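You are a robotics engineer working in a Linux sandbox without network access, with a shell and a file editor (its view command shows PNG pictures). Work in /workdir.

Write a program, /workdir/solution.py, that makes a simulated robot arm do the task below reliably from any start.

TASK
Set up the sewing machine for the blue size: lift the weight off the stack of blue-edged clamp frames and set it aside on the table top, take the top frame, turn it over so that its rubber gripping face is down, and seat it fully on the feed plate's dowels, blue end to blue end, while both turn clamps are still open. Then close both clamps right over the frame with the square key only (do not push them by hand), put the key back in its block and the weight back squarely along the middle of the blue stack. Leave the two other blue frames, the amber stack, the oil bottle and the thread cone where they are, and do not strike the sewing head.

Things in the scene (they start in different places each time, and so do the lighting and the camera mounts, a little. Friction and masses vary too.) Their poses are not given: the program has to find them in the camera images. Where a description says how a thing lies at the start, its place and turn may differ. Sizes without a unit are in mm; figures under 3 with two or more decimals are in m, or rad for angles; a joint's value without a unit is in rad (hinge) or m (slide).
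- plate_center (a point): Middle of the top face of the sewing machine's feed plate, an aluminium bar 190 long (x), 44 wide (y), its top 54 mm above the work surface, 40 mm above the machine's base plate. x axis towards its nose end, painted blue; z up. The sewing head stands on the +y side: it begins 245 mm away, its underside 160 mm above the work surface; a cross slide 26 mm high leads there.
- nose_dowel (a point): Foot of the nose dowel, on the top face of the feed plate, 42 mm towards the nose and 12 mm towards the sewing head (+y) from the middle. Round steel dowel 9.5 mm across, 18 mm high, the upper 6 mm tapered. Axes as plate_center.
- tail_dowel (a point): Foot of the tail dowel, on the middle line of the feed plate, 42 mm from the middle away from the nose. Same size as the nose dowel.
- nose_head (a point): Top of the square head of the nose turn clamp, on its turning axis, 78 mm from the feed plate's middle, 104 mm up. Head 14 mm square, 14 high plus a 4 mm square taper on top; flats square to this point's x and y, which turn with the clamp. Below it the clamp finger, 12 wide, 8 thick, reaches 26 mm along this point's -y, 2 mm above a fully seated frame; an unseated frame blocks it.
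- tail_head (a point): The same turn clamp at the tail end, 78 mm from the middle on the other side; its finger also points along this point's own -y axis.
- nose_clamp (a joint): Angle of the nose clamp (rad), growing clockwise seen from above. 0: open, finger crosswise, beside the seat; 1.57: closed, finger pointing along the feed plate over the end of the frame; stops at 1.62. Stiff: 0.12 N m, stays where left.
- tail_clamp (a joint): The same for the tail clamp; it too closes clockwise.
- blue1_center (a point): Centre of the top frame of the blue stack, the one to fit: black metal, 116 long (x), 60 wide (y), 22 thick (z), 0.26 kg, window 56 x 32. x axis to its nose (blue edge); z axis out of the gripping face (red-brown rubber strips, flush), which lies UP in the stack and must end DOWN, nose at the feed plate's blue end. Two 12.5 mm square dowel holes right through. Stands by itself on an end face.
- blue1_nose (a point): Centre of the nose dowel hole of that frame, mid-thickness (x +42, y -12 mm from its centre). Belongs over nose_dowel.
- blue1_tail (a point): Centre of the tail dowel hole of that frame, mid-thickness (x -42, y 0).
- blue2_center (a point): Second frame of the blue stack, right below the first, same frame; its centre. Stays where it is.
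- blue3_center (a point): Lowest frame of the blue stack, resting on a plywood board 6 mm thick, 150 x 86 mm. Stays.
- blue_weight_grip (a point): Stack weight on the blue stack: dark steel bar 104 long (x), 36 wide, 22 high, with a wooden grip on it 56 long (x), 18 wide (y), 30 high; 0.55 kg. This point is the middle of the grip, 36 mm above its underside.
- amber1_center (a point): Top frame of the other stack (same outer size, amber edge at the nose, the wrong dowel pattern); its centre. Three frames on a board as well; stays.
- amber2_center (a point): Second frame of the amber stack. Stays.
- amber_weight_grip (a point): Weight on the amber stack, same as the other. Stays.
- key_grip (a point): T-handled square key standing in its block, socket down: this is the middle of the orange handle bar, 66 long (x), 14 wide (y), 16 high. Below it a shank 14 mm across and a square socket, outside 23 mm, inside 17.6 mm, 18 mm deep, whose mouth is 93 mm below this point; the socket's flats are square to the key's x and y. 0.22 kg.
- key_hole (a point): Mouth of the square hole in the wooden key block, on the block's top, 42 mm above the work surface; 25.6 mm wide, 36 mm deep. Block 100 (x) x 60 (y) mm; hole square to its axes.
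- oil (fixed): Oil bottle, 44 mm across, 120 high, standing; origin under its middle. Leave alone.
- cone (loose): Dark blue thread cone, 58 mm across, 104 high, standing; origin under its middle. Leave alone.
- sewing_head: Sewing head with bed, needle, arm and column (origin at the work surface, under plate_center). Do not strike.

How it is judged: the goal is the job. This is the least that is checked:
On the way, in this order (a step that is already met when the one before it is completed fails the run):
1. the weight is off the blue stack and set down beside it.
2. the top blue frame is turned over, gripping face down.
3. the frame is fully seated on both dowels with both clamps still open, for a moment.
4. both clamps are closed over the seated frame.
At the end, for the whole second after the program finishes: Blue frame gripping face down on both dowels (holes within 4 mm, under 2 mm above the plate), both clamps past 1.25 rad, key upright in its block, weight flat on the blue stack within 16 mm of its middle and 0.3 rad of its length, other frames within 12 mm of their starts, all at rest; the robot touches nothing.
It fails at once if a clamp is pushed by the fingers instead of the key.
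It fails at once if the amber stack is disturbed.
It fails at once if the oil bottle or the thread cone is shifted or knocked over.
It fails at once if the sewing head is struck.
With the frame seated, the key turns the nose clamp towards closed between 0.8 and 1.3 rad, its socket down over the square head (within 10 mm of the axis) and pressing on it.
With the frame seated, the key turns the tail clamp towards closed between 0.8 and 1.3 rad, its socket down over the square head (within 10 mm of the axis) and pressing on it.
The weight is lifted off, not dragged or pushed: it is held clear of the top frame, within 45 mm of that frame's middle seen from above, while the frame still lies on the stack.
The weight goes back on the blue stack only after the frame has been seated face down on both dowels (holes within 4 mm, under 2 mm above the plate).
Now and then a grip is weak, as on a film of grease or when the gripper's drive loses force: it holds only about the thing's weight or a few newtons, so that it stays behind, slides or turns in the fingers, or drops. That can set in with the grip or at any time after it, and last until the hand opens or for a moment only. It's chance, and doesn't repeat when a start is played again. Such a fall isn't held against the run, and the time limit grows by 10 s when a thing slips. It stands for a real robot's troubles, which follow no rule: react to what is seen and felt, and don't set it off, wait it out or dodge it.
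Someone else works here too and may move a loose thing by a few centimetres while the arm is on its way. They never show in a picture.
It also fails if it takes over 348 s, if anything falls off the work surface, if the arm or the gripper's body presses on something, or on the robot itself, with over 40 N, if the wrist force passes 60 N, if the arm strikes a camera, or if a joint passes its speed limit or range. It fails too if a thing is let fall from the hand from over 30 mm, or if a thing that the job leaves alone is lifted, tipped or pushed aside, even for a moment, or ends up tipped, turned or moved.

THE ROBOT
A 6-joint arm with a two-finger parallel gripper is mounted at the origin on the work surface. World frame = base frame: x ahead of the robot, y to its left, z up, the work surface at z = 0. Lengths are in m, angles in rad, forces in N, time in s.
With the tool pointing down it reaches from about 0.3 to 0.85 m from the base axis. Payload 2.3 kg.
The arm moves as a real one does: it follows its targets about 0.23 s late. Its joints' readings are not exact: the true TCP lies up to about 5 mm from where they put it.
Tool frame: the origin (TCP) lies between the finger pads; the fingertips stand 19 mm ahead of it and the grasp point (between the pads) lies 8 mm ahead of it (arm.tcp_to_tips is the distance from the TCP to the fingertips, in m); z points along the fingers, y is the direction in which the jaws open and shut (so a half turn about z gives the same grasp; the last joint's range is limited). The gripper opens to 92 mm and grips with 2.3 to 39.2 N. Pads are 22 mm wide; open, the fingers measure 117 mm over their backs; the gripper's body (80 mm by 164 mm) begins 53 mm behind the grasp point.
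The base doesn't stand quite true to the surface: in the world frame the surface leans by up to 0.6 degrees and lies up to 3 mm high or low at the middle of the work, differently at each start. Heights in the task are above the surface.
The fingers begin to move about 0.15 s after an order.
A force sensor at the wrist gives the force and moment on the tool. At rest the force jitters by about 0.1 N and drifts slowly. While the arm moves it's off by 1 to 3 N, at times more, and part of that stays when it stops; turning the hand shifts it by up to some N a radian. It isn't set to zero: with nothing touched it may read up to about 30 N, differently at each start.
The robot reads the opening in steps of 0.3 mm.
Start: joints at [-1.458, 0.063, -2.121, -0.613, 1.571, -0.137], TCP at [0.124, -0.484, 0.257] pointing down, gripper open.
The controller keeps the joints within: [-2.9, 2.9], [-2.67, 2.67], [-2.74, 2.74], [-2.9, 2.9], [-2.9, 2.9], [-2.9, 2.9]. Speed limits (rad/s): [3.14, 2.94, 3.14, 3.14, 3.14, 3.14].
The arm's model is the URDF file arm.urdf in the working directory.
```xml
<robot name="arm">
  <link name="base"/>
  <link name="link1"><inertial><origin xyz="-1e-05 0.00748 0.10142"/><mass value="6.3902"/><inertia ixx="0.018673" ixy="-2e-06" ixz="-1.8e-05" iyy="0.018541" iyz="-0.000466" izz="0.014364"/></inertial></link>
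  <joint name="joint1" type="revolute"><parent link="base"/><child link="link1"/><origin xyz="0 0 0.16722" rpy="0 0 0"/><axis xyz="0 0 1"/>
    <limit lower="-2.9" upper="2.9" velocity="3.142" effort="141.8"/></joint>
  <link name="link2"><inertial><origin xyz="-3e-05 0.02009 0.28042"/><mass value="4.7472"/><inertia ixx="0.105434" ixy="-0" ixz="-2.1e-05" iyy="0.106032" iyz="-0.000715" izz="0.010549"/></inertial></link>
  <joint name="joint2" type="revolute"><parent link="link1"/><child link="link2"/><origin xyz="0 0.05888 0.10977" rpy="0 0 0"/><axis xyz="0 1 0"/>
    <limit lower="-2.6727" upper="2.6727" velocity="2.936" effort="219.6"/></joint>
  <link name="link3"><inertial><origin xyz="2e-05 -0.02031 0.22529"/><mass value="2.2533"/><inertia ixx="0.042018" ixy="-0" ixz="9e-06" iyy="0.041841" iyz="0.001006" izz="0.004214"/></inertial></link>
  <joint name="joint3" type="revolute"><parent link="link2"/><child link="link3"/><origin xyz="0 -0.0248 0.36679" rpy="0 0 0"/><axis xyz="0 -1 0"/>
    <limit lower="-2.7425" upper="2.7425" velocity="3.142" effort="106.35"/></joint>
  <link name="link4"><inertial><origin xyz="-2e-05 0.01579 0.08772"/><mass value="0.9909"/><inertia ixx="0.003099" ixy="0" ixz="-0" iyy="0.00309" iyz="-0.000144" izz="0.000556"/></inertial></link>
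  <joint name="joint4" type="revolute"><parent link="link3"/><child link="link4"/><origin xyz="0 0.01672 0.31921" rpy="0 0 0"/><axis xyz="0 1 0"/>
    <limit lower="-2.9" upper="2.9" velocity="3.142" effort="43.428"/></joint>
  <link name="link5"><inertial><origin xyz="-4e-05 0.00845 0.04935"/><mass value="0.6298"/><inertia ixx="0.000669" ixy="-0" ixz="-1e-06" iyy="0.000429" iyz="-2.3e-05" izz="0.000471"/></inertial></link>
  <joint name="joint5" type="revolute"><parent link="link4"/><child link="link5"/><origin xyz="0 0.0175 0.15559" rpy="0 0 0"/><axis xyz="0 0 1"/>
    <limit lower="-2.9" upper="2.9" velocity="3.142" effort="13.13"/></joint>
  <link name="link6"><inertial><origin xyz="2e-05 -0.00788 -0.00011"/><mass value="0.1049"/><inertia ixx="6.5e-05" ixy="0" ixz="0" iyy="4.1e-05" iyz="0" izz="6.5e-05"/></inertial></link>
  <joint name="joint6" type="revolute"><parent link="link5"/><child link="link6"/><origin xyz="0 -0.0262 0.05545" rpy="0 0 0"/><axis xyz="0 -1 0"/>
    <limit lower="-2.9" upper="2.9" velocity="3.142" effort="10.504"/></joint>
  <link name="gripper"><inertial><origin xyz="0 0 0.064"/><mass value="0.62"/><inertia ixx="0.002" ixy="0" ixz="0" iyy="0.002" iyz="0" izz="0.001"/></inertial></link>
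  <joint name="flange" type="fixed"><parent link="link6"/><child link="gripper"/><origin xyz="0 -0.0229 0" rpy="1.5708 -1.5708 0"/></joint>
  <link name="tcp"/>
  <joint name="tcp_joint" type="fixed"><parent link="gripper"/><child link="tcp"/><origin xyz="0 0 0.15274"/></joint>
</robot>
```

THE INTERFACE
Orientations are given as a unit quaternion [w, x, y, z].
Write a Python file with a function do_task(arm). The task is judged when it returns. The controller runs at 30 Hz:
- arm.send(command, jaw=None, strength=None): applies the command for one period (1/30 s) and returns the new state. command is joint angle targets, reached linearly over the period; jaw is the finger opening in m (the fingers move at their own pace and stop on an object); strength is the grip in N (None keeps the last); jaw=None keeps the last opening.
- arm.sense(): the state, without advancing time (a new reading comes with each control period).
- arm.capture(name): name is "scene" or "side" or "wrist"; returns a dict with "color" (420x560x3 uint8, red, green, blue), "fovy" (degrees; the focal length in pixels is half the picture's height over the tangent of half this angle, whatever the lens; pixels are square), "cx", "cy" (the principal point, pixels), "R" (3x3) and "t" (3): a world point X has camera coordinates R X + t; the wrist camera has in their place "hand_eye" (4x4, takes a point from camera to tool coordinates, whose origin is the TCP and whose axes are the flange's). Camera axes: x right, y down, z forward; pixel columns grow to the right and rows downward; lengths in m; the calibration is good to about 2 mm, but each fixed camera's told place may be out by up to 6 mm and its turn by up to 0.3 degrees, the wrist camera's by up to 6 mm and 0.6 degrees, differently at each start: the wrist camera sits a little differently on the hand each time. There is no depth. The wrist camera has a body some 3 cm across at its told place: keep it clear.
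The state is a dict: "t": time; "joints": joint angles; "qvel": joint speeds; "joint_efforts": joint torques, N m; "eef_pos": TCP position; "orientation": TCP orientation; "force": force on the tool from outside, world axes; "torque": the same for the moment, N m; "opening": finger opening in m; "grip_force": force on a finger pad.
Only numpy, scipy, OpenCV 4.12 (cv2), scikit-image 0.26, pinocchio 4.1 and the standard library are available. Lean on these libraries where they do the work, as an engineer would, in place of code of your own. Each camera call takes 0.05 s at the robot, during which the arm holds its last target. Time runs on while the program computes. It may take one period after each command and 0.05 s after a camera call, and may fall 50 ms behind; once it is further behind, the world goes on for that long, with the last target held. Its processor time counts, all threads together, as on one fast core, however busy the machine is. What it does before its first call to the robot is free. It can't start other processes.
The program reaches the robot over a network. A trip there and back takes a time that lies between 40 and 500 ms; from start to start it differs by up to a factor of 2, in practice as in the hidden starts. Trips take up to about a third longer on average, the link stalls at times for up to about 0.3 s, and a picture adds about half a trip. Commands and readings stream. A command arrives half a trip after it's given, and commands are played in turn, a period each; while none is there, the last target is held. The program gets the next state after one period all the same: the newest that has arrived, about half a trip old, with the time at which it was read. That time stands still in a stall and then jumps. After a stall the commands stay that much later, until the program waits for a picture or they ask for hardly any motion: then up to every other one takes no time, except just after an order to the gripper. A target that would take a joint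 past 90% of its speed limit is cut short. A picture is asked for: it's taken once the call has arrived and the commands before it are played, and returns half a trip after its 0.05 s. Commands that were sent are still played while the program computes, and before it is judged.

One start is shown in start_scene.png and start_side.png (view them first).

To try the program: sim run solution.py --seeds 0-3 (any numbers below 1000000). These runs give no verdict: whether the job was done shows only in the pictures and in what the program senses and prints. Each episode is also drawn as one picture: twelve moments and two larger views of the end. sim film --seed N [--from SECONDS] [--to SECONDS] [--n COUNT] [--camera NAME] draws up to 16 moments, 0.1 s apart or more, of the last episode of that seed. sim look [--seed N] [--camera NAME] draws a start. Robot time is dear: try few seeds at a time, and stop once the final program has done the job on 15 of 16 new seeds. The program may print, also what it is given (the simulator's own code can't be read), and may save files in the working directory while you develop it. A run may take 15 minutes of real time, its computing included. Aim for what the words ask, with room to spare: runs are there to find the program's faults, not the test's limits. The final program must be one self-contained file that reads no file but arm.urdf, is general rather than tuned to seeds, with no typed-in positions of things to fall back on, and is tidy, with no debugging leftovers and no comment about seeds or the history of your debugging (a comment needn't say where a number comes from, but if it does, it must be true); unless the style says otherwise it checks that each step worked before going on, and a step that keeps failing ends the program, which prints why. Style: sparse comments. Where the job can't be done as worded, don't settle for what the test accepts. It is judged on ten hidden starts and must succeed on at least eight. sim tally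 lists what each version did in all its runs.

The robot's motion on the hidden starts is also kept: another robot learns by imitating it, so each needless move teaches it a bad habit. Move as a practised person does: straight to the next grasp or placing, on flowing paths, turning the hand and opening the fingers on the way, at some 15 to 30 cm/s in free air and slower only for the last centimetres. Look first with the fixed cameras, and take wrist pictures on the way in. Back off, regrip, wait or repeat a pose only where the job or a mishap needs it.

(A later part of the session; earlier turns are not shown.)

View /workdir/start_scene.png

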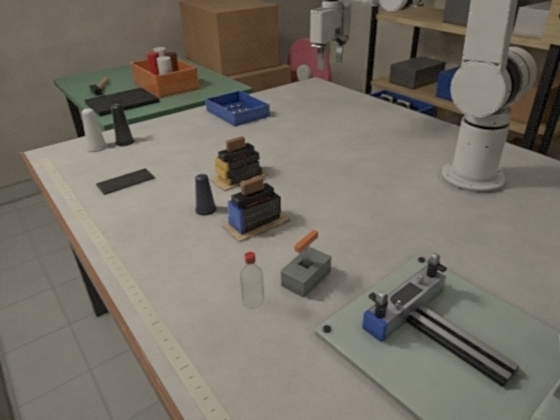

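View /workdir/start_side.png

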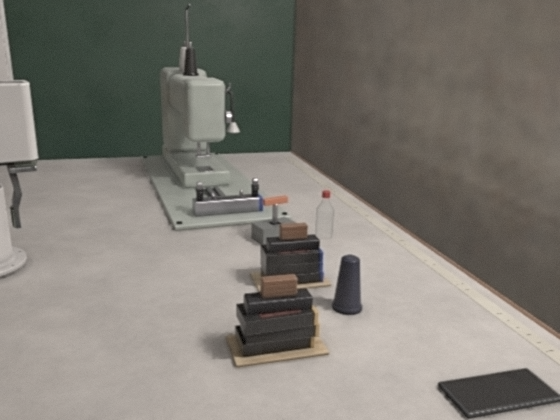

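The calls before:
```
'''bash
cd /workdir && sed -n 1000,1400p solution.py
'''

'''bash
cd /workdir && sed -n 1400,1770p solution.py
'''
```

```text
            change = np.mean(list(self.forces)[-2:], 0) - before
            return (norm(change) if direction is None else change @ direction) > limit

        return felt

    # -- fingers

    def close(self, strength):
        """Closes the fingers and returns the opening at which they stop."""
        self.jaw, self.strength = 0.0, strength
        openings = deque(maxlen=3)
        for _ in range(90):
            self.send(self.q)
            openings.append(self.state["opening"])
            pressing = self.state["grip_force"] > 0.5 and len(openings) == 3 and np.ptp(openings) < 0.4 * MM
            if pressing or openings[-1] < 3 * MM:
                break
        return openings[-1]

    def open(self, opening):
        self.held, self.jaw = None, opening
        self.wait(0.3)


# ---------------------------------------------------------------- grasps

Grasp = namedtuple("Grasp", "tool width opening")
GRIP_FORCE = {"frame": 12.0, "weight": 14.0, "key": 16.0}  # light, so that the pads give before the wrist is overloaded
FIRM_GRIP, MOST_GRIP_ON_CONTACT = 38.0, 20.0
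MOST_LEAN, MOST_ROLL = np.radians(76), 2.6


def grasps(point, jaws, approach, width, room=28):
    """The two tool poses, in a thing's frame, that pinch it at a point (mm) from a direction."""
    out = []
    for y in (jaws, -jaws):
        T = rigid(np.array(point) * MM - GRASP_AHEAD * approach)
        T[:3, :3] = np.c_[np.cross(y, approach), y, approach]
        out.append(Grasp(T, width * MM, min((width + room) * MM, WIDE_OPEN)))
    return out


def leaning(down, towards, degrees):
    """The direction in which a hand points that leans from over a face towards one end."""
    return np.cos(np.radians(degrees)) * down - np.sin(np.radians(degrees)) * towards


def frame_grasps(down, degrees, depth, x=0):
    """Across the frame's width, the lowest corner of the fingertips at a depth (mm) past its middle."""
    a = np.radians(abs(degrees))
    return grasps(x * EX + down * (depth - 11 * (np.cos(a) + np.sin(a))), EY, leaning(down, EX, degrees), 60)


# Off centre, which keeps the leaning hand clear of the clamp behind it.
SEAT_GRASPS = [frame_grasps(EZ, d, depth, -7 * np.sign(d)) for depth in (7, 5) for d in (0, -24, 24)]
STAND_GRASPS = [
    *[frame_grasps(down, d, depth) for d in (-25, 25, -45, 45) for depth in (7, 5) for down in (-EZ, EZ)],
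    *[grasps((30 * end, 0, 0), EY, -end * EX, 60) for end in (1, -1)],
    *[grasps((0, 15 * side, 0), EZ, leaning(-side * EY, EX, d), 22) for d in (-30, 30) for side in (1, -1)]]
WEIGHT_GRASPS = [grasps((0, 0, 2), EY, -EZ, 18)]
# The hand leans towards its camera, which then sees the socket past the handle.
KEY_GRASPS = [[grasps((0, 0, 0), EY, leaning(-EZ, end * EX, d), 14)[end > 0] for end in (1, -1)] for d in (15, 8)]
PAD = np.array([(x, 0, z) for x in np.arange(-10, 11, 2) for z in np.arange(-5, 19, 2)]) * MM


def pinches(shape, T, blocks):
    """Further grasps for a thing lying at T, steepest first. blocks = [(centre, half size, axis across)], in mm."""
    floor = carry(T, box_points(shape.solids, 1))[:, 2].min()
    for degrees in (0, 18, -18, 36, -36, 54, -54):
        for centre, half, axis in blocks:
            if abs(T[2, axis]) > 0.5:
                continue
            jaws, width = np.eye(3)[axis], 2 * half[axis]
            down = -T[2, :3] * (1 - jaws) / norm(T[2, :3] * (1 - jaws))
            hand = np.concatenate([BODY_POINTS, *(box_points(hand_boxes((width + r) * MM), 5 * MM) for r in (3, 14))])
            for rise in range(0, 17, 2):
                pair = grasps(centre - rise * down, jaws, leaning(down, np.cross(jaws, down), degrees), width, 14)
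                on_face = (np.abs(carry(pair[0].tool, PAD) / MM - centre) <= half).all(1)
                points = carry(pair[0].tool, hand)
                inside = ((points[:, None] > shape.solids[:, 0]) & (points[:, None] < shape.solids[:, 1])).all(2)
                if on_face.sum() >= 20 and not inside.any() and carry(T, points)[:, 2].min() > floor + 5.5 * MM:
                    yield pair
                    break


# ---------------------------------------------------------------- the job

def both_sides(height, roll, axis=EX):
    return [rigid(height * MM * EZ, np.radians(turn) * axis) for turn in (roll, -roll)]


FACE_UP, FACE_DOWN, ON_END = rigid(11 * MM * EZ), rigid(11 * MM * EZ, np.pi * EX), both_sides(58, 90, EY)
UPRIGHT_WEIGHT, UPRIGHT_KEY = rigid(36 * MM * EZ), rigid(93 * MM * EZ)
KEY_IN_HOLE, KEY_ON_HEAD, WEIGHT_ON_FRAME = rigid(57 * MM * EZ), rigid(125 * MM * EZ), rigid(47 * MM * EZ)

# For each loose thing: a coloured mark, the share of its edges that a good fit finds, the ways it can rest
# (the handiest first) and the blocks by which it can be pinched.
Loose = namedtuple("Loose", "colour mark good_fit rests blocks")
LOOSE = {
    "frame": Loose("blue", 55 * MM * EX, 0.88, [FACE_DOWN, *ON_END, FACE_UP, *both_sides(30, 90)],
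                   [((x, 0, 0), (20, 30, 11), 1) for x in (0, 25, -25, 42, -42)]
                   + [((x, y, 0), (14, 7, 11), 2) for x in (0, 40, -40) for y in (23, -23)]),
    "weight": Loose("warm", np.zeros(3), 0.76, [UPRIGHT_WEIGHT, *both_sides(18, 90), *both_sides(13, 107)],
                    [((0, 0, 4), (28, 9, 12), axis) for axis in (1, 0)]
                    + [((x, 0, -25), (11, 18, 11), axis) for x in (41, -41) for axis in (1, 2)]),
    "key": Loose("warm", np.zeros(3), 0.8, [UPRIGHT_KEY, *both_sides(7.3, 93), *both_sides(32, 75, EY)],
                 [((0, 0, 0), (33, 7, 8), axis) for axis in (1, 0)]
                 + [((0, 0, -79), (11.5, 11.5, 10), axis) for axis in (0, 1)]
                 + [((x, 0, 0), (11, 7, 8), axis) for x in (22, -22) for axis in (1, 2)])}
SHARP = dict(rounds=3, count=700, shrink=0.3, blur=1.0)
SLIP_SEARCHES = [(0, 7 * MM, 0.12, SHARP), (0.06, 18 * MM, 0.5, dict(rounds=7, count=300, shrink=0.6)),
                 (0.13, 25 * MM, 1.5, dict(rounds=7, count=900, shrink=0.6)), (0.08, 7 * MM, 0.12, SHARP)]
RESTING = planar(0, 0, 0.1 * MM, 0.001)
MOVED = planar(50 * MM, 0.45, 4 * MM)
TURNING_ROOM = 0.56
CLOSED, SHUT = 1.55, 1.44
KEY_PLAY = 0.42  # the socket's play on the head plus the give of the pads
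HOLE_DEPTH = 36 * MM
RIM_SEARCH = [1.6 * MM * way for way in (0 * EX, EX, -EX, EY, -EY)]
MOST_TRIES = 10


class Job:
    def __init__(self, arm):
        self.world = World()
        self.robot = Robot(arm, self.world)
        self.plate, self.block = Thing("feed plate", PLATE), Thing("key block", BLOCK)
        self.clamps = [Thing("tail clamp", CLAMP, 2 * MM), Thing("nose clamp", CLAMP, 2 * MM)]
        self.frame, self.pile = Thing("frame", FRAME), Thing("blue stack", FRAME)
        self.weight, self.key = Thing("weight", WEIGHT), Thing("key", KEY)
        self.missing, self.searches = None, 0
        self.awkward = None
        self.needs_new_grip = False
        self.key_regrips = 0

    def pose(self, thing):
        return self.world.pose(thing, self.robot.q)

    # -- seeing

    def survey(self):
        world, robot = self.world, self.robot
        scene, side, wrist = (robot.picture(name) for name in ("scene", "side", "wrist"))
        robot.camera_spot = wrist.mount[:3, 3]
        if world.calibrate_wrist(wrist) < 0.6:
            raise Failure("the wrist camera does not show the fingers")

        def found(name, shape, colour, mark, height, turns=36):
            poses = world.find([scene], shape, colour, np.array(mark) * MM, [rigid(height * MM * EZ)], 4, turns)
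            fits = []
            for T, score in sorted(poses, key=lambda pose: -pose[1])[:2]:
                T, _ = world.search([scene], shape, T, planar(8 * MM, 0.05), rounds=2, count=150, blur=1.0)
                T, fit = world.trial(scene, Thing(name, shape), T, planar(5 * MM, 0.05) + RESTING)
                other = world.trial(side, Thing(name, shape), T, planar(5 * MM, 0.05, 3 * MM, 0.003))[1]
                fits.append((score + 2 * fit.support + other.support, max(fit.support, other.support), T))
            _, support, T = max(fits, key=lambda fit: fit[0], default=(0, 0, None))
            if support < 0.4:
                raise Failure(f"the {name} is not to be seen")
            return T

        rough = planar(12 * MM, 0.15) + RESTING
        world.put(self.plate, found("feed plate", PLATE, "blue", (93, 0, -15), 54, 72), rough)
        for clamp, x, yaw in zip(self.clamps, (-78, 78), (np.pi, 0)):
            world.put(clamp, level(x * MM * EX, yaw), planar(0.1 * MM, 0.2) + RESTING, self.plate)
        for view in (scene, side):
            world.measure(view, self.plate)
        world.put(Thing("sewing head", SEWING_HEAD), np.eye(4), RESTING, self.plate)
        world.put(Thing("arm", ARM_COLUMN), np.eye(4), RESTING)

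        piles = [Thing("amber stack", STACK, 8 * MM) for _ in range(2)]
        for pile in piles:
            world.put(pile, found("frame stack", STACK, "warm", (0, 0, 111), 0), RESTING)
        stacks = [world.search([scene, side], STACK, self.pose(pile), planar(12 * MM, 0.2), [pile], rounds=4, count=80)[0]
                  for pile in piles]
        ends = [(T @ level((0, 0, 0), yaw), k) for k, T in enumerate(stacks) for yaw in (0, np.pi)]
        blue, k = max(ends, key=lambda end: sum(self.blueness(v, raised(end[0], z * MM))
                                                for v in (scene, side) for z in (17, 39, 61)))
        for pile, T in zip(piles, stacks):
            world.put(pile, T, RESTING)
        world.things.remove(piles[k])
        world.put(self.pile, raised(blue, 39 * MM), rough)
        world.put(Thing("board", UNDER_FRAME), np.eye(4), RESTING, self.pile)
        world.put(self.frame, raised(blue, 61 * MM), rough)
        world.put(self.weight, raised(blue, 108 * MM), rough)

        key = found("key", KEY_IN_BLOCK, "warm", (0, 0, 0), 99)
        world.put(self.key, key, rough)
        world.put(self.block, key @ inv(KEY_IN_HOLE), rough)
        world.measure(scene, self.block)
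        for name, shape, colour, mark in (("thread cone", CONE, "dark", 50), ("oil bottle", BOTTLE, "red", 114)):
            world.put(Thing(name, shape, 15 * MM), found(name, shape, colour, (0, 0, mark), 0, 1), RESTING)

    def blueness(self, view, T):
        """How blue the nose of a frame at T looks, weighted by how much of it faces the camera."""
        M = inv(self.world.camera(view)) @ T
        nose = FRAME.colours == "blue"
        X = carry(M, FRAME.spots[nose])
        area = np.maximum(-(FRAME.spot_faces[nose] @ M[:3, :3].T * X).sum(1), 0) / norm(X, axis=1)
        red, green, blue = sample(view.image, view.project(X)[None])[0].T
        return ((blue - (red + green) / 2) * area).mean()

    def rubber_shows(self, view, T):
        """Evidence that a frame at T has its rubber on the face it should, and none on the other."""
        M, evidence = inv(self.world.camera(view)) @ T, 0.0
        for face in (1, -1):
            X = carry(M, FRAME.spots[FRAME.colours == "red"] * [1, 1, face])
            pixels = np.maximum(-face * X @ M[:3, 2], 0) / norm(X, axis=1) ** 3
            pixels *= view.inside(view.project(X)) & ~hidden(X, self.world.blockers(view, [self.frame]))
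            evidence += face * (sample(view.colour("red"), view.project(X)[None])[0] - 0.2) @ pixels
        return evidence

    def track(self, view, thing, spread):
        """Finds a resting thing near where it is thought to be. Returns whether it was seen."""
        world, before, known = self.world, self.pose(thing), self.world.P.copy()
        freedom, fits = np.minimum(spread + RESTING, planar(3 * MM, 0.04, 3 * MM, 0.04)), []
        for extent, count in ((np.minimum(spread, planar(10 * MM, 0.15, 1, 1)), 80), (spread, 250), (spread, 700)):
            start, _ = world.search([view], thing.shape, before, extent, [thing], count=count)
            fits.append((start, world.trial(view, thing, start, freedom)[1]))
            if fits[-1][1].support > 0.8:
                break
        guess, _ = max(fits, key=lambda fit: fit[1].length * fit[1].support)
        shift, turn = norm((guess - before)[:2, 3]), norm(offset(before, guess)[3:])
        world.loosen(thing, planar(1.5 * MM + shift, 0.02 + turn, *(spread[2:4] if spread[3] else (0, 0))))
        if world.measure(view, thing, guess, 0.5) >= 0.5:
            return True
        world.P = known
        return False

    def track_stack(self, view):
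        if self.near(self.frame, raised(self.pose(self.pile), 22 * MM), 20 * MM, 0.4):
            if self.track(view, self.frame, MOVED):
                if self.blueness(view, self.pose(self.frame)) < 0:
                    raise Failure("the frame under the weight has no blue edge")
                self.world.put(self.pile, raised(self.pose(self.frame), -22 * MM), planar(5 * MM, 0.15) + RESTING)

    def track_key_block(self, view):
        if self.key_home():
            key_in_block = inv(self.pose(self.block)) @ self.pose(self.key)
            self.track(view, self.block, MOVED)
            self.world.put(self.key, self.pose(self.block) @ key_in_block, planar(2 * MM, 0.1) + RESTING)

    def track_machine(self, view):
        world = self.world
        guess, _ = world.search([view], PLATE, self.pose(self.plate), planar(8 * MM, 0.03, 4 * MM), [self.plate],
                                rounds=4, count=80)
        return world.measure(view, self.plate, guess, 0.55) >= 0.55 or self.track(view, self.plate, MOVED)

    def track_clamp(self, view, clamp):
        """The square head looks the same each quarter turn, so the whole travel is searched for the finger."""
        world = self.world
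        if not self.track_machine(view):
            return False
        starts = [self.pose(clamp) @ level((0, 0, 0), self.angle(clamp) - a) for a in (self.angle(clamp), 0.3, 1.2)]
        fits = [world.trial(view, clamp, world.search([view], CLAMP, T, planar(0.5 * MM, 0.45), [clamp],
                                                      rounds=3, count=50)[0], planar(0.5 * MM, 0.1) + RESTING)
                for T in starts]
        guess, _ = max(fits, key=lambda fit: fit[1].length + 15 * (fit is fits[0]))
        world.loosen(clamp, planar(0, 0.3 + norm(offset(starts[0], guess)[3:])))
        return world.measure(view, clamp, guess, 0.45, (3, 2, 2)) >= 0.45

    def track_held(self, view):
        """Finds how the thing sits in the fingers now. Returns whether it was seen."""
        world, thing = self.world, self.robot.held
        tool, before = world.tool(view.q), world.pose(thing, view.q)
        give = np.array([0.7 * MM, 0.2 * MM, 0.7 * MM, 0.015, 0.012, 0.008])
        own = np.abs(np.kron(np.eye(2), before[:3, :3].T @ tool[:3, :3])) @ give
        guess, best = world.trial(view, thing, before, own)
        world.loosen(thing, give * [1, 1, 0.5, 1, 1, 1])
        slipped, good = False, LOOSE[thing.name].good_fit
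        for shortfall, slide, turn, effort in SLIP_SEARCHES:
            if best.support < good - shortfall:
                found, _ = world.search([view], thing.shape, guess, [slide, 0, slide, 0.02, turn, 0], [thing],
                                        tool[:3, :3], **effort)
                other, fit = world.trial(view, thing, found, 2 * own)
                if fit.length > best.length + 45:
                    guess, best, slipped = other, fit, True
        if slipped:
            world.put(thing, inv(tool) @ guess, give * [4, 2, 4, 2, 3, 2], HAND)
        return world.measure(view, thing, guess, 0.55, (3, 2, 2)) >= 0.55

    def look_at_held(self):
        view = self.robot.look()
        if not self.track_held(view):
            raise Mishap(f"the {self.robot.held.name} is not to be made out in the fingers")
        return view

    def lose(self, thing, place, reason):
        self.missing = thing, place[:3, 3]
        return Mishap(f"the {thing.name} {reason}")

    def look_for_missing(self):
        """Finds a thing that was dropped or moved, however it lies."""
        world, robot, (thing, place) = self.world, self.robot, self.missing
        if thing in world.things:
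            world.things.remove(thing)
        out = np.clip(norm(place[:2]), 0.36, 0.72) * place[:2] / norm(place[:2])
        yaw = heading(robot.tool[:3, 0]) + (0, 1.2, -2.4)[self.searches % 3]
        self.searches += 1
        stations = [level([*(out + u * ([0.5, 0] - out)), 0.22], yaw + half) @ rigid(turn=np.pi * EX)
                    for u in (0, 0.2, 0.4, 1) for half in (0, np.pi)]
        robot.travel(next((T for T in stations if robot.fits(T, WIDE_OPEN, room=25 * MM)), stations[-1]), WIDE_OPEN)
        views = [robot.look(), robot.picture("scene"), robot.picture("side")]
        T, spread = self.likeliest_pose(thing, place, views)
        world.put(thing, T, spread)
        if max([world.measure(view, thing) for view in views]) < 0.55:
            self.missing = thing, (place + T[:3, 3]) / 2
            raise Mishap(f"the {thing.name} is not to be seen")
        self.missing, self.searches = None, 0

    def likeliest_pose(self, thing, place, views):
        world, loose = self.world, LOOSE[thing.name]
        obstacles = [t for t in world.things if thing is not self.key or t not in (self.block, *self.clamps)]
        floors = {0.0}
        for other in world.things:
            if other.parent is not self.plate and world.gaps(place[None] * [1, 1, 0], other)[0] < 0.12:
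                floors |= {round(z, 2) for z in carry(self.pose(other), other.shape.solids[:, 1])[:, 2] if z < 0.08}
        found = world.find(views[:2], thing.shape, loose.colour, loose.mark,
                           [raised(rest, z) for rest in loose.rests for z in floors], 8, 24, place)

        def share_sunk(T, others):
            core = carry(T, box_points(thing.shape.solids + [[4 * MM], [-4 * MM]], 8 * MM))
            return np.mean(np.min([core[:, 2], *(world.gaps(core, other) for other in others)], 0) < 0)

        def merit(T):
            fits = [world.trial(view, thing, T, planar(3 * MM, 0.03, 3 * MM, 0.03))[1] for view in views]
            return sum(fit.length * fit.support for fit in fits) * ramp(share_sunk(T, obstacles), 0.45, 0.1)

        def refined(T, shift, turn, **effort):
            return world.search(views, thing.shape, T, planar(shift, turn, shift, turn), **effort)[0]

        T = max((refined(T, 15 * MM, 0.5, rounds=8, shrink=0.65) for T in [thing.last_rest] + [T for T, _ in found]),
                key=merit)
        if thing is self.key:  # the bright handle is found even where the shank is not
            spun = [T @ rigid(turn=a * EX) for a in np.arange(16) * np.pi / 8]
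            T = max([T] + [refined(S, 3 * MM, 0.2, rounds=4, count=60) for S in spun], key=merit)
        if thing is self.frame:
            T = max(T, T @ rigid(turn=np.pi * EX), key=lambda T: sum(self.rubber_shows(view, T) for view in views))
        up = T[:3, :3] @ self.nearest_rest(thing, T)[2, :3]
        if up[2] < np.cos(0.08):
            return T, planar(5 * MM, 0.1, 5 * MM, 0.1)
        T[:3, :3] = pin.exp3(np.cross(up, EZ)) @ T[:3, :3]
        height = (T - self.nearest_rest(thing, T))[2, 3]
        if abs(height) < 4 * MM and share_sunk(T, world.things) == 0:
            return raised(T, -height), planar(5 * MM, 0.1, 0.5 * MM, 0.004)
        return T, planar(5 * MM, 0.1, 4 * MM, 0.004)

    def nearest_rest(self, thing, T):
        return max(LOOSE[thing.name].rests, key=lambda rest: rest[2, :3] @ T[2, :3])

    # -- what has been done

    def near(self, thing, T, distance, angle):
        v = offset(T, self.pose(thing))
        return thing is not self.robot.held and norm(v[:3]) < distance and norm(v[3:]) < angle

    def stands_at(self, thing, T, distance, height):
        """Whether a thing stands upright at T, however turned."""
        M = inv(T) @ self.pose(thing)
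        return thing is not self.robot.held and norm(M[:2, 3]) < distance and abs(M[2, 3]) < height and M[2, 2] > 0.98

    def seat(self):
        return self.pose(self.plate) @ FACE_DOWN

    def seated(self):
        return self.near(self.frame, self.seat(), 4 * MM, 0.07)

    def angle(self, clamp):
        T = self.world.local(clamp)
        return wrap(heading(T[:3, 3]) - heading(T[:3, 0]))

    def key_home(self):
        return self.stands_at(self.key, self.pose(self.block) @ KEY_IN_HOLE, 12 * MM, 8 * MM)

    def weight_home(self):
        T = self.pose(self.pile) @ WEIGHT_ON_FRAME
        aligned = abs(wrap(heading(self.pose(self.weight)[:3, 0]) - heading(T[:3, 0]), np.pi)) < 0.15
        return aligned and self.stands_at(self.weight, T, 8 * MM, 6 * MM)

    def weight_aside(self):
        T = self.pose(self.weight)
        return norm((T - self.pose(self.pile))[:2, 3]) > 0.1 and T[2, 3] < 44 * MM and T[2, 2] > 0.99

    # -- choosing grasps and places

    def reachable(self, thing, T, grasp):
        """Whether the hand can get to a grasp on the thing at T and away again."""
        tool = T @ grasp.tool
        return (lean(tool) < MOST_LEAN and abs(tool[2, 1]) < 0.6
                and all(self.robot.fits(backed_off(tool, d), grasp.opening, [thing]) for d in (0, STANDOFF))
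                and abs(self.robot.solve(tool)[5]) < MOST_ROLL)

    def choose(self, thing, options, goals, suits=None, onward=None):
        """The first kind of grasp that works, with the goal that takes the least motion."""
        robot = self.robot

        def effort(a, b):
            return norm((a - b) / JOINT_SPEED)

        for pair in options:
            plans = []
            for grasp in pair:
```

```text
            for grasp in pair:
                if not self.reachable(thing, self.pose(thing), grasp):
                    continue
                q = robot.solve(self.pose(thing) @ grasp.tool)
                for goal in goals:
                    end = robot.solve(goal @ grasp.tool) if lean(goal @ grasp.tool) < MOST_LEAN else None
                    if end is not None:
                        rest = 0 if onward is None else norm((onward - goal)[:3, 3]) / FREE_SPEED
                        plans.append((effort(robot.q, q) + effort(q, end) + 0.2 * abs(end[5]) + rest, grasp, goal))
            for _, grasp, goal in sorted(plans, key=lambda plan: plan[0]):
                if self.reachable(thing, goal, grasp) and (suits is None or suits(goal, grasp)):
                    return grasp, goal
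        return None

    def nearest(self, goals):
        """Of the poses to which the held thing can be brought, the one that takes the least motion."""
        robot = self.robot
        ends = [(goal, robot.solve(self.holding_at(goal))) for goal in goals if lean(self.holding_at(goal)) < MOST_LEAN]
        ends = [(norm((q - robot.q) / JOINT_SPEED) + 0.3 * abs(q[5]), goal) for goal, q in ends if q is not None]
        for _, goal in sorted(ends, key=lambda end: end[0]):
            if robot.fits(self.holding_at(goal), robot.grasp.opening, room=2 * MM):
                return goal
        self.needs_new_grip = True
        raise Mishap(f"the {robot.held.name} cannot be put down as it is held")

    def spots(self, thing, yaws, room):
        """Poses on free table in front of the arm; yaws count from the direction away from the base."""
        places = np.array([(r * np.cos(a), r * np.sin(a), 0.01) for r in (0.35, 0.39, 0.43)
                           for a in np.arange(-1.2, 0.5, 0.12)])
        gaps = np.min([self.world.gaps(places, t) for t in self.world.things if t is not thing], 0)
        places = places[gaps > room]
        out_of_the_way = norm(places - self.pose(self.plate)[:3, 3], axis=1) > TURNING_ROOM
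        if thing is self.weight and out_of_the_way.any():
            places = places[out_of_the_way]
        return [level(p * [1, 1, 0], heading(p) + yaw) for p in places for yaw in yaws]

    def plan_standing(self):
        """Where to stand the frame so that the hand can swing round it and take it from the other side."""
        robot, frame, seat = self.robot, self.frame, self.seat()
        seconds = [g for pair in SEAT_GRASPS[1:3] for g in pair if self.reachable(frame, seat, g)]

        def can_go_on(T, first, room):
            second = next((g for g in seconds if self.reachable(frame, T, g)), None)
            if second is None:
                return False
            start, end = (robot.solve(backed_off(T @ g.tool, STANDOFF)) for g in (first, second))
            try:
                swings = (start + robot.arch(start, end, h).qs(np.linspace(0, 1, 11)) for h in (0.03, 0.08))
                return any(robot.clearances(qs, WIDE_OPEN, None, [frame]).min() > room for qs in swings)
            except Mishap:
                return False

        goals = [T @ rest for T in self.spots(frame, (np.pi / 2, -np.pi / 2), 0.11) for rest in ON_END]
        return (self.choose(frame, STAND_GRASPS, goals, partial(can_go_on, room=12 * MM), seat)
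                or self.choose(frame, STAND_GRASPS, goals, partial(can_go_on, room=-20 * MM), seat))

    def plan_seating(self):
        return self.choose(self.frame, SEAT_GRASPS, [self.seat()])

    # -- handling

    def pick(self, thing, plan, lift, track_support=None, firmly=False):
        """Goes to a thing, looks, and takes it with the grasp that plan() gives. Returns the planned goal."""
        robot, world = self.robot, self.world
        for _ in range(4):
            thing.last_rest = self.pose(thing)
            chosen = plan()
            if chosen is None:
                if firmly:
                    raise self.lose(thing, thing.last_rest, "lies where the fingers cannot take it")
                self.awkward = thing
                raise Mishap(f"the {thing.name} cannot be taken in the usual way")
            grasp, goal = chosen
            expected, opening = self.pose(thing) @ grasp.tool, grasp.opening
            robot.travel(backed_off(expected, STANDOFF), opening)
            view = robot.look()
            if track_support:
                track_support(view)
            lies_flat = self.nearest_rest(thing, thing.last_rest)[2, :3] @ thing.last_rest[2, :3] > np.cos(0.012)
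            if not self.track(view, thing, MOVED if lies_flat else planar(12 * MM, 0.2, 6 * MM, 0.12)):
                raise self.lose(thing, thing.last_rest, "is not where it was")
            tool = self.pose(thing) @ grasp.tool
            change = offset(expected, tool)
            if norm(change[:3]) < 30 * MM and norm(change[3:]) < 0.4 and robot.fits(tool, opening, [thing], 3 * MM):
                break
        else:
            raise Mishap(f"the {thing.name} does not stay in place")
        robot.exit = -50 * MM * tool[:3, 2], NEAR_SPEED
        if robot.move([(backed_off(tool, 38 * MM), NEAR_SPEED), (tool, 0.1)], robot.feeling(10)):
            raise Mishap(f"the fingers met something on the way to the {thing.name}")
        width = robot.close(FIRM_GRIP if firmly else GRIP_FORCE[thing.name])
        if abs(width - grasp.width) > 3 * MM:
            robot.open(opening)
            raise self.lose(thing, self.pose(thing), "was not between the fingers as expected")
        thing.last_rest, self.needs_new_grip = self.pose(thing), False
        robot.held, robot.grasp = thing, grasp
        world.put(thing, inv(grasp.tool), np.array([0.5 * MM, 0.15 * MM, 0.7 * MM, 0.003, 0.008, 0.003]), HAND)
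        robot.exit = lift * EZ, 0.09 if thing is self.key else NEAR_SPEED
        return goal

    def holding_at(self, T):
        """The tool pose that has the held thing at T."""
        return T @ inv(self.world.local(self.robot.held))

    def aim(self, goal):
        """Checks that the hand, holding the thing as it does now, can bring it to a goal."""
        tool = self.holding_at(goal)
        if not self.robot.fits(tool, self.robot.grasp.opening, room=2 * MM):
            self.needs_new_grip = True
            raise Mishap(f"the {self.robot.held.name} has turned too far in the fingers")
        return tool

    def short_of(self, goal, height, distance):
        """A tool pose above a goal and on the way to it."""
        tool = raised(self.aim(goal), height)
        way = (self.robot.tool - tool)[:3, 3] * [1, 1, 0]
        return shifted(tool, way * min(1, distance / (norm(way) + 1e-9)))

    def lower(self, goal, entry, doubt, creep=CREEP_SPEED):
        """Brings the held thing in line at a height above its goal, then down until it rests, creeping
        from the height to which the goal is in doubt. Returns how far above the goal it stopped."""
        robot, tool = self.robot, self.aim(goal)
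        robot.held.last_rest = goal
        blocked, touched = robot.feeling(9), robot.feeling(4, EZ)
        stops = [(raised(tool, entry), NEAR_SPEED), (raised(tool, doubt), 0.04)]
        above = (robot.tool - tool)[2, 3]
        if norm((robot.tool - tool)[:2, 3]) > 5 * MM and above > entry + 15 * MM:
            stops.insert(0, (raised(tool, max(above - 5 * MM, entry + 15 * MM)), NEAR_SPEED))
        if not robot.move(stops, blocked):
            robot.move([(raised(tool, -6.5 * MM), creep)], touched)
        return (robot.tool - tool)[2, 3]

    def expect_down(self, gap, tolerance):
        if gap > tolerance:
            self.robot.exit = 40 * MM * EZ, 0.08
            self.world.loosen(self.robot.held, np.array([2 * MM, 0.2 * MM, 2 * MM, 0.01, 0.03, 0.01]))
            raise Mishap(f"the {self.robot.held.name} stopped {gap / MM:.0f} mm above its place")

    def release(self, T):
        robot, thing = self.robot, self.robot.held
        robot.open(robot.grasp.opening)
        self.world.put(thing, T, planar(1 * MM, 0.02) + RESTING)
        thing.last_rest = T
        robot.exit = -45 * MM * robot.tool[:3, 2], NEAR_SPEED

    def set_down(self, goal):
        """Puts the held thing down on the table."""
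        robot = self.robot
        robot.travel(raised(self.holding_at(goal), 35 * MM))
        robot.strength = min(robot.strength, MOST_GRIP_ON_CONTACT)
        thing, seen = robot.held, self.track_held(robot.look())
        self.expect_down(self.lower(goal, 14 * MM, (4 if seen else 12) * MM), (12 if seen else 30) * MM)
        self.release(goal)
        if not seen:
            raise self.lose(thing, goal, "was put down unseen")

    # -- the steps

    def park_weight(self):
        weight = self.weight
        spots = [T @ UPRIGHT_WEIGHT for T in self.spots(weight, (0, np.pi), 0.09)]
        self.set_down(self.pick(weight, lambda: self.choose(weight, WEIGHT_GRASPS, spots), 48 * MM, self.track_stack))

    def stand_frame(self):
        self.set_down(self.pick(self.frame, self.plan_standing, 45 * MM))

    def seat_frame(self):
        robot = self.robot
        if not robot.held:
            self.pick(self.frame, self.plan_seating, 45 * MM)
        robot.travel(shifted(self.aim(self.seat()), 66 * MM * EZ - 65 * MM * self.pose(self.plate)[:3, 1]))
        view = self.look_at_held()
        if not self.track_machine(view):
            raise Mishap("the feed plate is not to be made out")
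        if self.rubber_shows(view, self.pose(self.frame)) < 0:
            self.world.put(self.frame, self.world.local(self.frame) @ rigid(turn=np.pi * EX), planar(MM, 0.01, MM), HAND)
            raise Mishap("the frame is the wrong way up")
        self.expect_down(self.lower(self.seat(), 25 * MM, 1.2 * MM), 4.5 * MM)
        self.release(self.seat())

    def take_key(self):
        key = self.key
        self.pick(key, lambda: self.choose(key, KEY_GRASPS, [self.pose(key)]), 68 * MM, self.track_key_block)

    def on_head(self, clamp):
        """Of the four ways the key fits on a clamp, the one that leaves the wrist most room to turn."""
        robot, ways = self.robot, []
        sweep = CLOSED - self.angle(clamp) + KEY_PLAY
        for yaw in np.arange(4) * np.pi / 2:
            T = self.pose(clamp) @ KEY_ON_HEAD @ level((0, 0, 0), yaw)
            tool = self.holding_at(T)
            q = robot.solve(tool)
            finger_in_view = tool[:3, 0] @ self.pose(clamp)[:3, 1] < 0.5
            if q is not None and abs(q[5] + sweep) < MOST_ROLL and finger_in_view:
                ways.append((abs(q[5] - robot.q[5]) + abs(q[5] + sweep), T))
        if not ways:
            self.needs_new_grip = True
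            raise Mishap("the key cannot be turned as it is held")
        return min(ways, key=lambda way: way[0])[1]

    def turn_key(self, clamp, angle):
        robot, tool, axis = self.robot, self.robot.tool, self.pose(clamp)[:3, 3]
        about = [rigid(axis, -a * EZ) @ rigid(-axis) for a in np.linspace(0, angle, 13)[1:]]
        leg = robot.curve(robot.q, [T @ tool for T in about], FREE_SPEED, 0.25)
        leg.cruise = max(leg.cruise, abs(angle) / 1.2)
        pried_open = robot.run(blend(robot.q, [leg]), lambda: robot.state["opening"] > robot.grasp.width + 4 * MM)
        self.key.last_rest = level(axis, heading(self.pose(self.key)[:3, 0])) @ KEY_ON_HEAD
        if pried_open:
            self.release(self.key.last_rest)
            raise Mishap("the key turned in the fingers")

    def close_clamp(self, clamp):
        robot, world = self.robot, self.world
        robot.travel(self.short_of(self.on_head(clamp), 46 * MM, 10 * MM))
        view = self.look_at_held()
        if not self.track_clamp(view, clamp):
            raise Mishap(f"the {clamp.name} is not to be made out")
        seen = self.track(view, self.frame, planar(3 * MM, 0.04, 4 * MM, 0.04))
        if not self.seated() or not seen and clamp is self.clamps[0]:
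            raise self.lose(self.frame, self.seat(), "is not on its seat")
        if self.angle(clamp) > SHUT:
            return
        gap = self.lower(self.on_head(clamp), 24 * MM, 1.5 * MM)
        self.expect_down(gap, 7 * MM)
        if gap > 2 * MM:  # the key hangs lower in the fingers than it looked
            world.put(self.key, inv(robot.tool) @ raised(self.pose(self.key), -gap), planar(1 * MM, 0.01, 1 * MM, 0.02), HAND)
        robot.exit = 38 * MM * EZ, 0.07
        for play in (KEY_PLAY, 0):
            angle, before = CLOSED - self.angle(clamp), world.local(clamp)
            self.turn_key(clamp, angle + play)
            world.put(clamp, before @ level((0, 0, 0), -angle), planar(0.1 * MM, 0.1) + RESTING, self.plate)
            if not self.track_clamp(robot.look(), clamp):
                world.put(clamp, before, planar(0.1 * MM, 0.5) + RESTING, self.plate)
                break
            if self.angle(clamp) > SHUT:
                break
        self.turn_key(clamp, -0.55 * KEY_PLAY)
        if self.angle(clamp) < SHUT:
            raise Mishap(f"the {clamp.name} did not close")

    def return_key(self):
        robot = self.robot

        def in_hole():
            return self.nearest([self.pose(self.block) @ KEY_IN_HOLE @ level((0, 0, 0), yaw) for yaw in (0, np.pi)])

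        robot.travel(self.short_of(in_hole(), HOLE_DEPTH + 24 * MM, 55 * MM))
        view = self.look_at_held()
        if not self.track(view, self.block, MOVED):
            raise Mishap("the key block is not where it was")
        for shift in RIM_SEARCH:
            goal = in_hole() @ rigid(shift)
            if self.lower(raised(goal, HOLE_DEPTH), 7 * MM, 2 * MM, 1.5 * CREEP_SPEED) < -6 * MM:
                break
            robot.move([(raised(robot.tool, 9 * MM), 0.07)])
            self.look_at_held()
        else:
            raise Mishap("the key does not enter its hole")
        self.key.last_rest, tool = goal, self.holding_at(goal)
        robot.move([(raised(tool, 1 * MM), 0.07)], robot.feeling(12, EZ))
        self.expect_down((robot.tool - tool)[2, 3], 10 * MM)
        self.release(goal)

    def return_weight(self):
        robot, weight = self.robot, self.weight

        def on_pile():
            return [self.pose(self.pile) @ WEIGHT_ON_FRAME @ level((0, 0, 0), yaw) for yaw in (0, np.pi)]

        if not robot.held:
            self.pick(weight, lambda: self.choose(weight, WEIGHT_GRASPS, on_pile()), 55 * MM)
        robot.travel(self.short_of(self.nearest(on_pile()), 42 * MM, 30 * MM))
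        view = self.look_at_held()
        if not self.track(view, self.pile, MOVED):
            raise Mishap("the blue stack is not to be made out")
        goal = self.nearest(on_pile())
        self.expect_down(self.lower(goal, 10 * MM, 3.5 * MM), 10 * MM)
        self.release(goal)
        robot.travel(raised(robot.tool, 75 * MM))
        if not self.track(robot.look(), weight, planar(12 * MM, 0.2, 4 * MM)):
            raise self.lose(weight, goal, "is not on the stack")

    def recover(self, thing):
        """Brings a fallen or hemmed-in thing into the open, the right way up if the hand can manage that."""
        loose, self.awkward = LOOSE[thing.name], None

        def plan():
            T = self.pose(thing)
            options = list(pinches(thing.shape, T, loose.blocks))
            spots = [S for S in self.spots(thing, np.arange(4) * np.pi / 2, 0.11) if norm((S - T)[:2, 3]) > 0.04]
            return (self.choose(thing, options, [S @ loose.rests[0] for S in spots])
                    or self.choose(thing, options, [S @ self.nearest_rest(thing, T) for S in spots]))

        self.set_down(self.pick(thing, plan, 60 * MM, firmly=True))

    def put_aside(self):
        """Sets the held thing on the table, to be taken afresh."""
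        thing = self.robot.held
        spots, rests = self.spots(thing, np.arange(4) * np.pi / 2, 0.1), LOOSE[thing.name].rests
        try:
            goal = self.nearest([T @ rest for T in spots for rest in rests[:4 if thing is self.frame else 1]])
        except Mishap:
            goal = self.nearest([T @ rest for T in spots for rest in rests])
        self.set_down(goal)

    def next_step(self):
        held = self.robot.held
        if self.missing and not held:
            return self.look_for_missing,
        if self.awkward:
            return self.recover, self.awkward
        if held is self.key and (self.needs_new_grip or self.missing or not self.seated()):
            self.key_regrips += 1
            hangs_straight = self.world.local(held)[2, 2] < -0.7
            return (self.return_key if hangs_straight and self.key_regrips < 3 else self.put_aside),
        if held and (self.needs_new_grip or self.missing):
            return self.put_aside,
        if not self.seated():
            if held:
                return (self.seat_frame if held is self.frame and self.can_seat_held() else self.put_aside),
            if not self.weight_aside():
                return self.park_weight,
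            return (self.seat_frame if self.plan_seating() else self.stand_frame),
        open_clamps = [clamp for clamp in self.clamps if self.angle(clamp) < SHUT - 0.05]
        if open_clamps or not self.key_home():
            if held:
                return (self.close_clamp, open_clamps[0]) if open_clamps else (self.return_key,)
            return self.take_key,
        if not self.weight_home():
            return self.return_weight,
        return None

    def can_seat_held(self):
        return lean(self.holding_at(self.seat())) < np.radians(50)

    def run(self):
        robot, tries, mishaps = self.robot, Counter(), Counter()
        self.survey()
        reason = "it has no effect"
        while step := self.next_step():
            name = step[0].__name__.replace("_", " ")
            tries[step] += 1
            if tries[step] > MOST_TRIES:
                raise Failure(f"'{name}' was tried {MOST_TRIES} times: {reason}")
            try:
                step[0](*step[1:])
            except Mishap as mishap:
                print(f"{name}: {mishap}")
                mishaps[step] += 1
                reason = str(mishap)
                if isinstance(mishap, Lost):
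                    self.missing, robot.exit = (robot.held, robot.lost_at[:3, 3]), (20 * MM * EZ, NEAR_SPEED)
                    self.world.things.remove(robot.held)
                    robot.held = None
                elif mishaps[step] % 2 == 0:
                    self.needs_new_grip = True


def do_task(arm):
    try:
        Job(arm).run()
    except Failure as reason:
        print(f"Stopped: {reason}")
```

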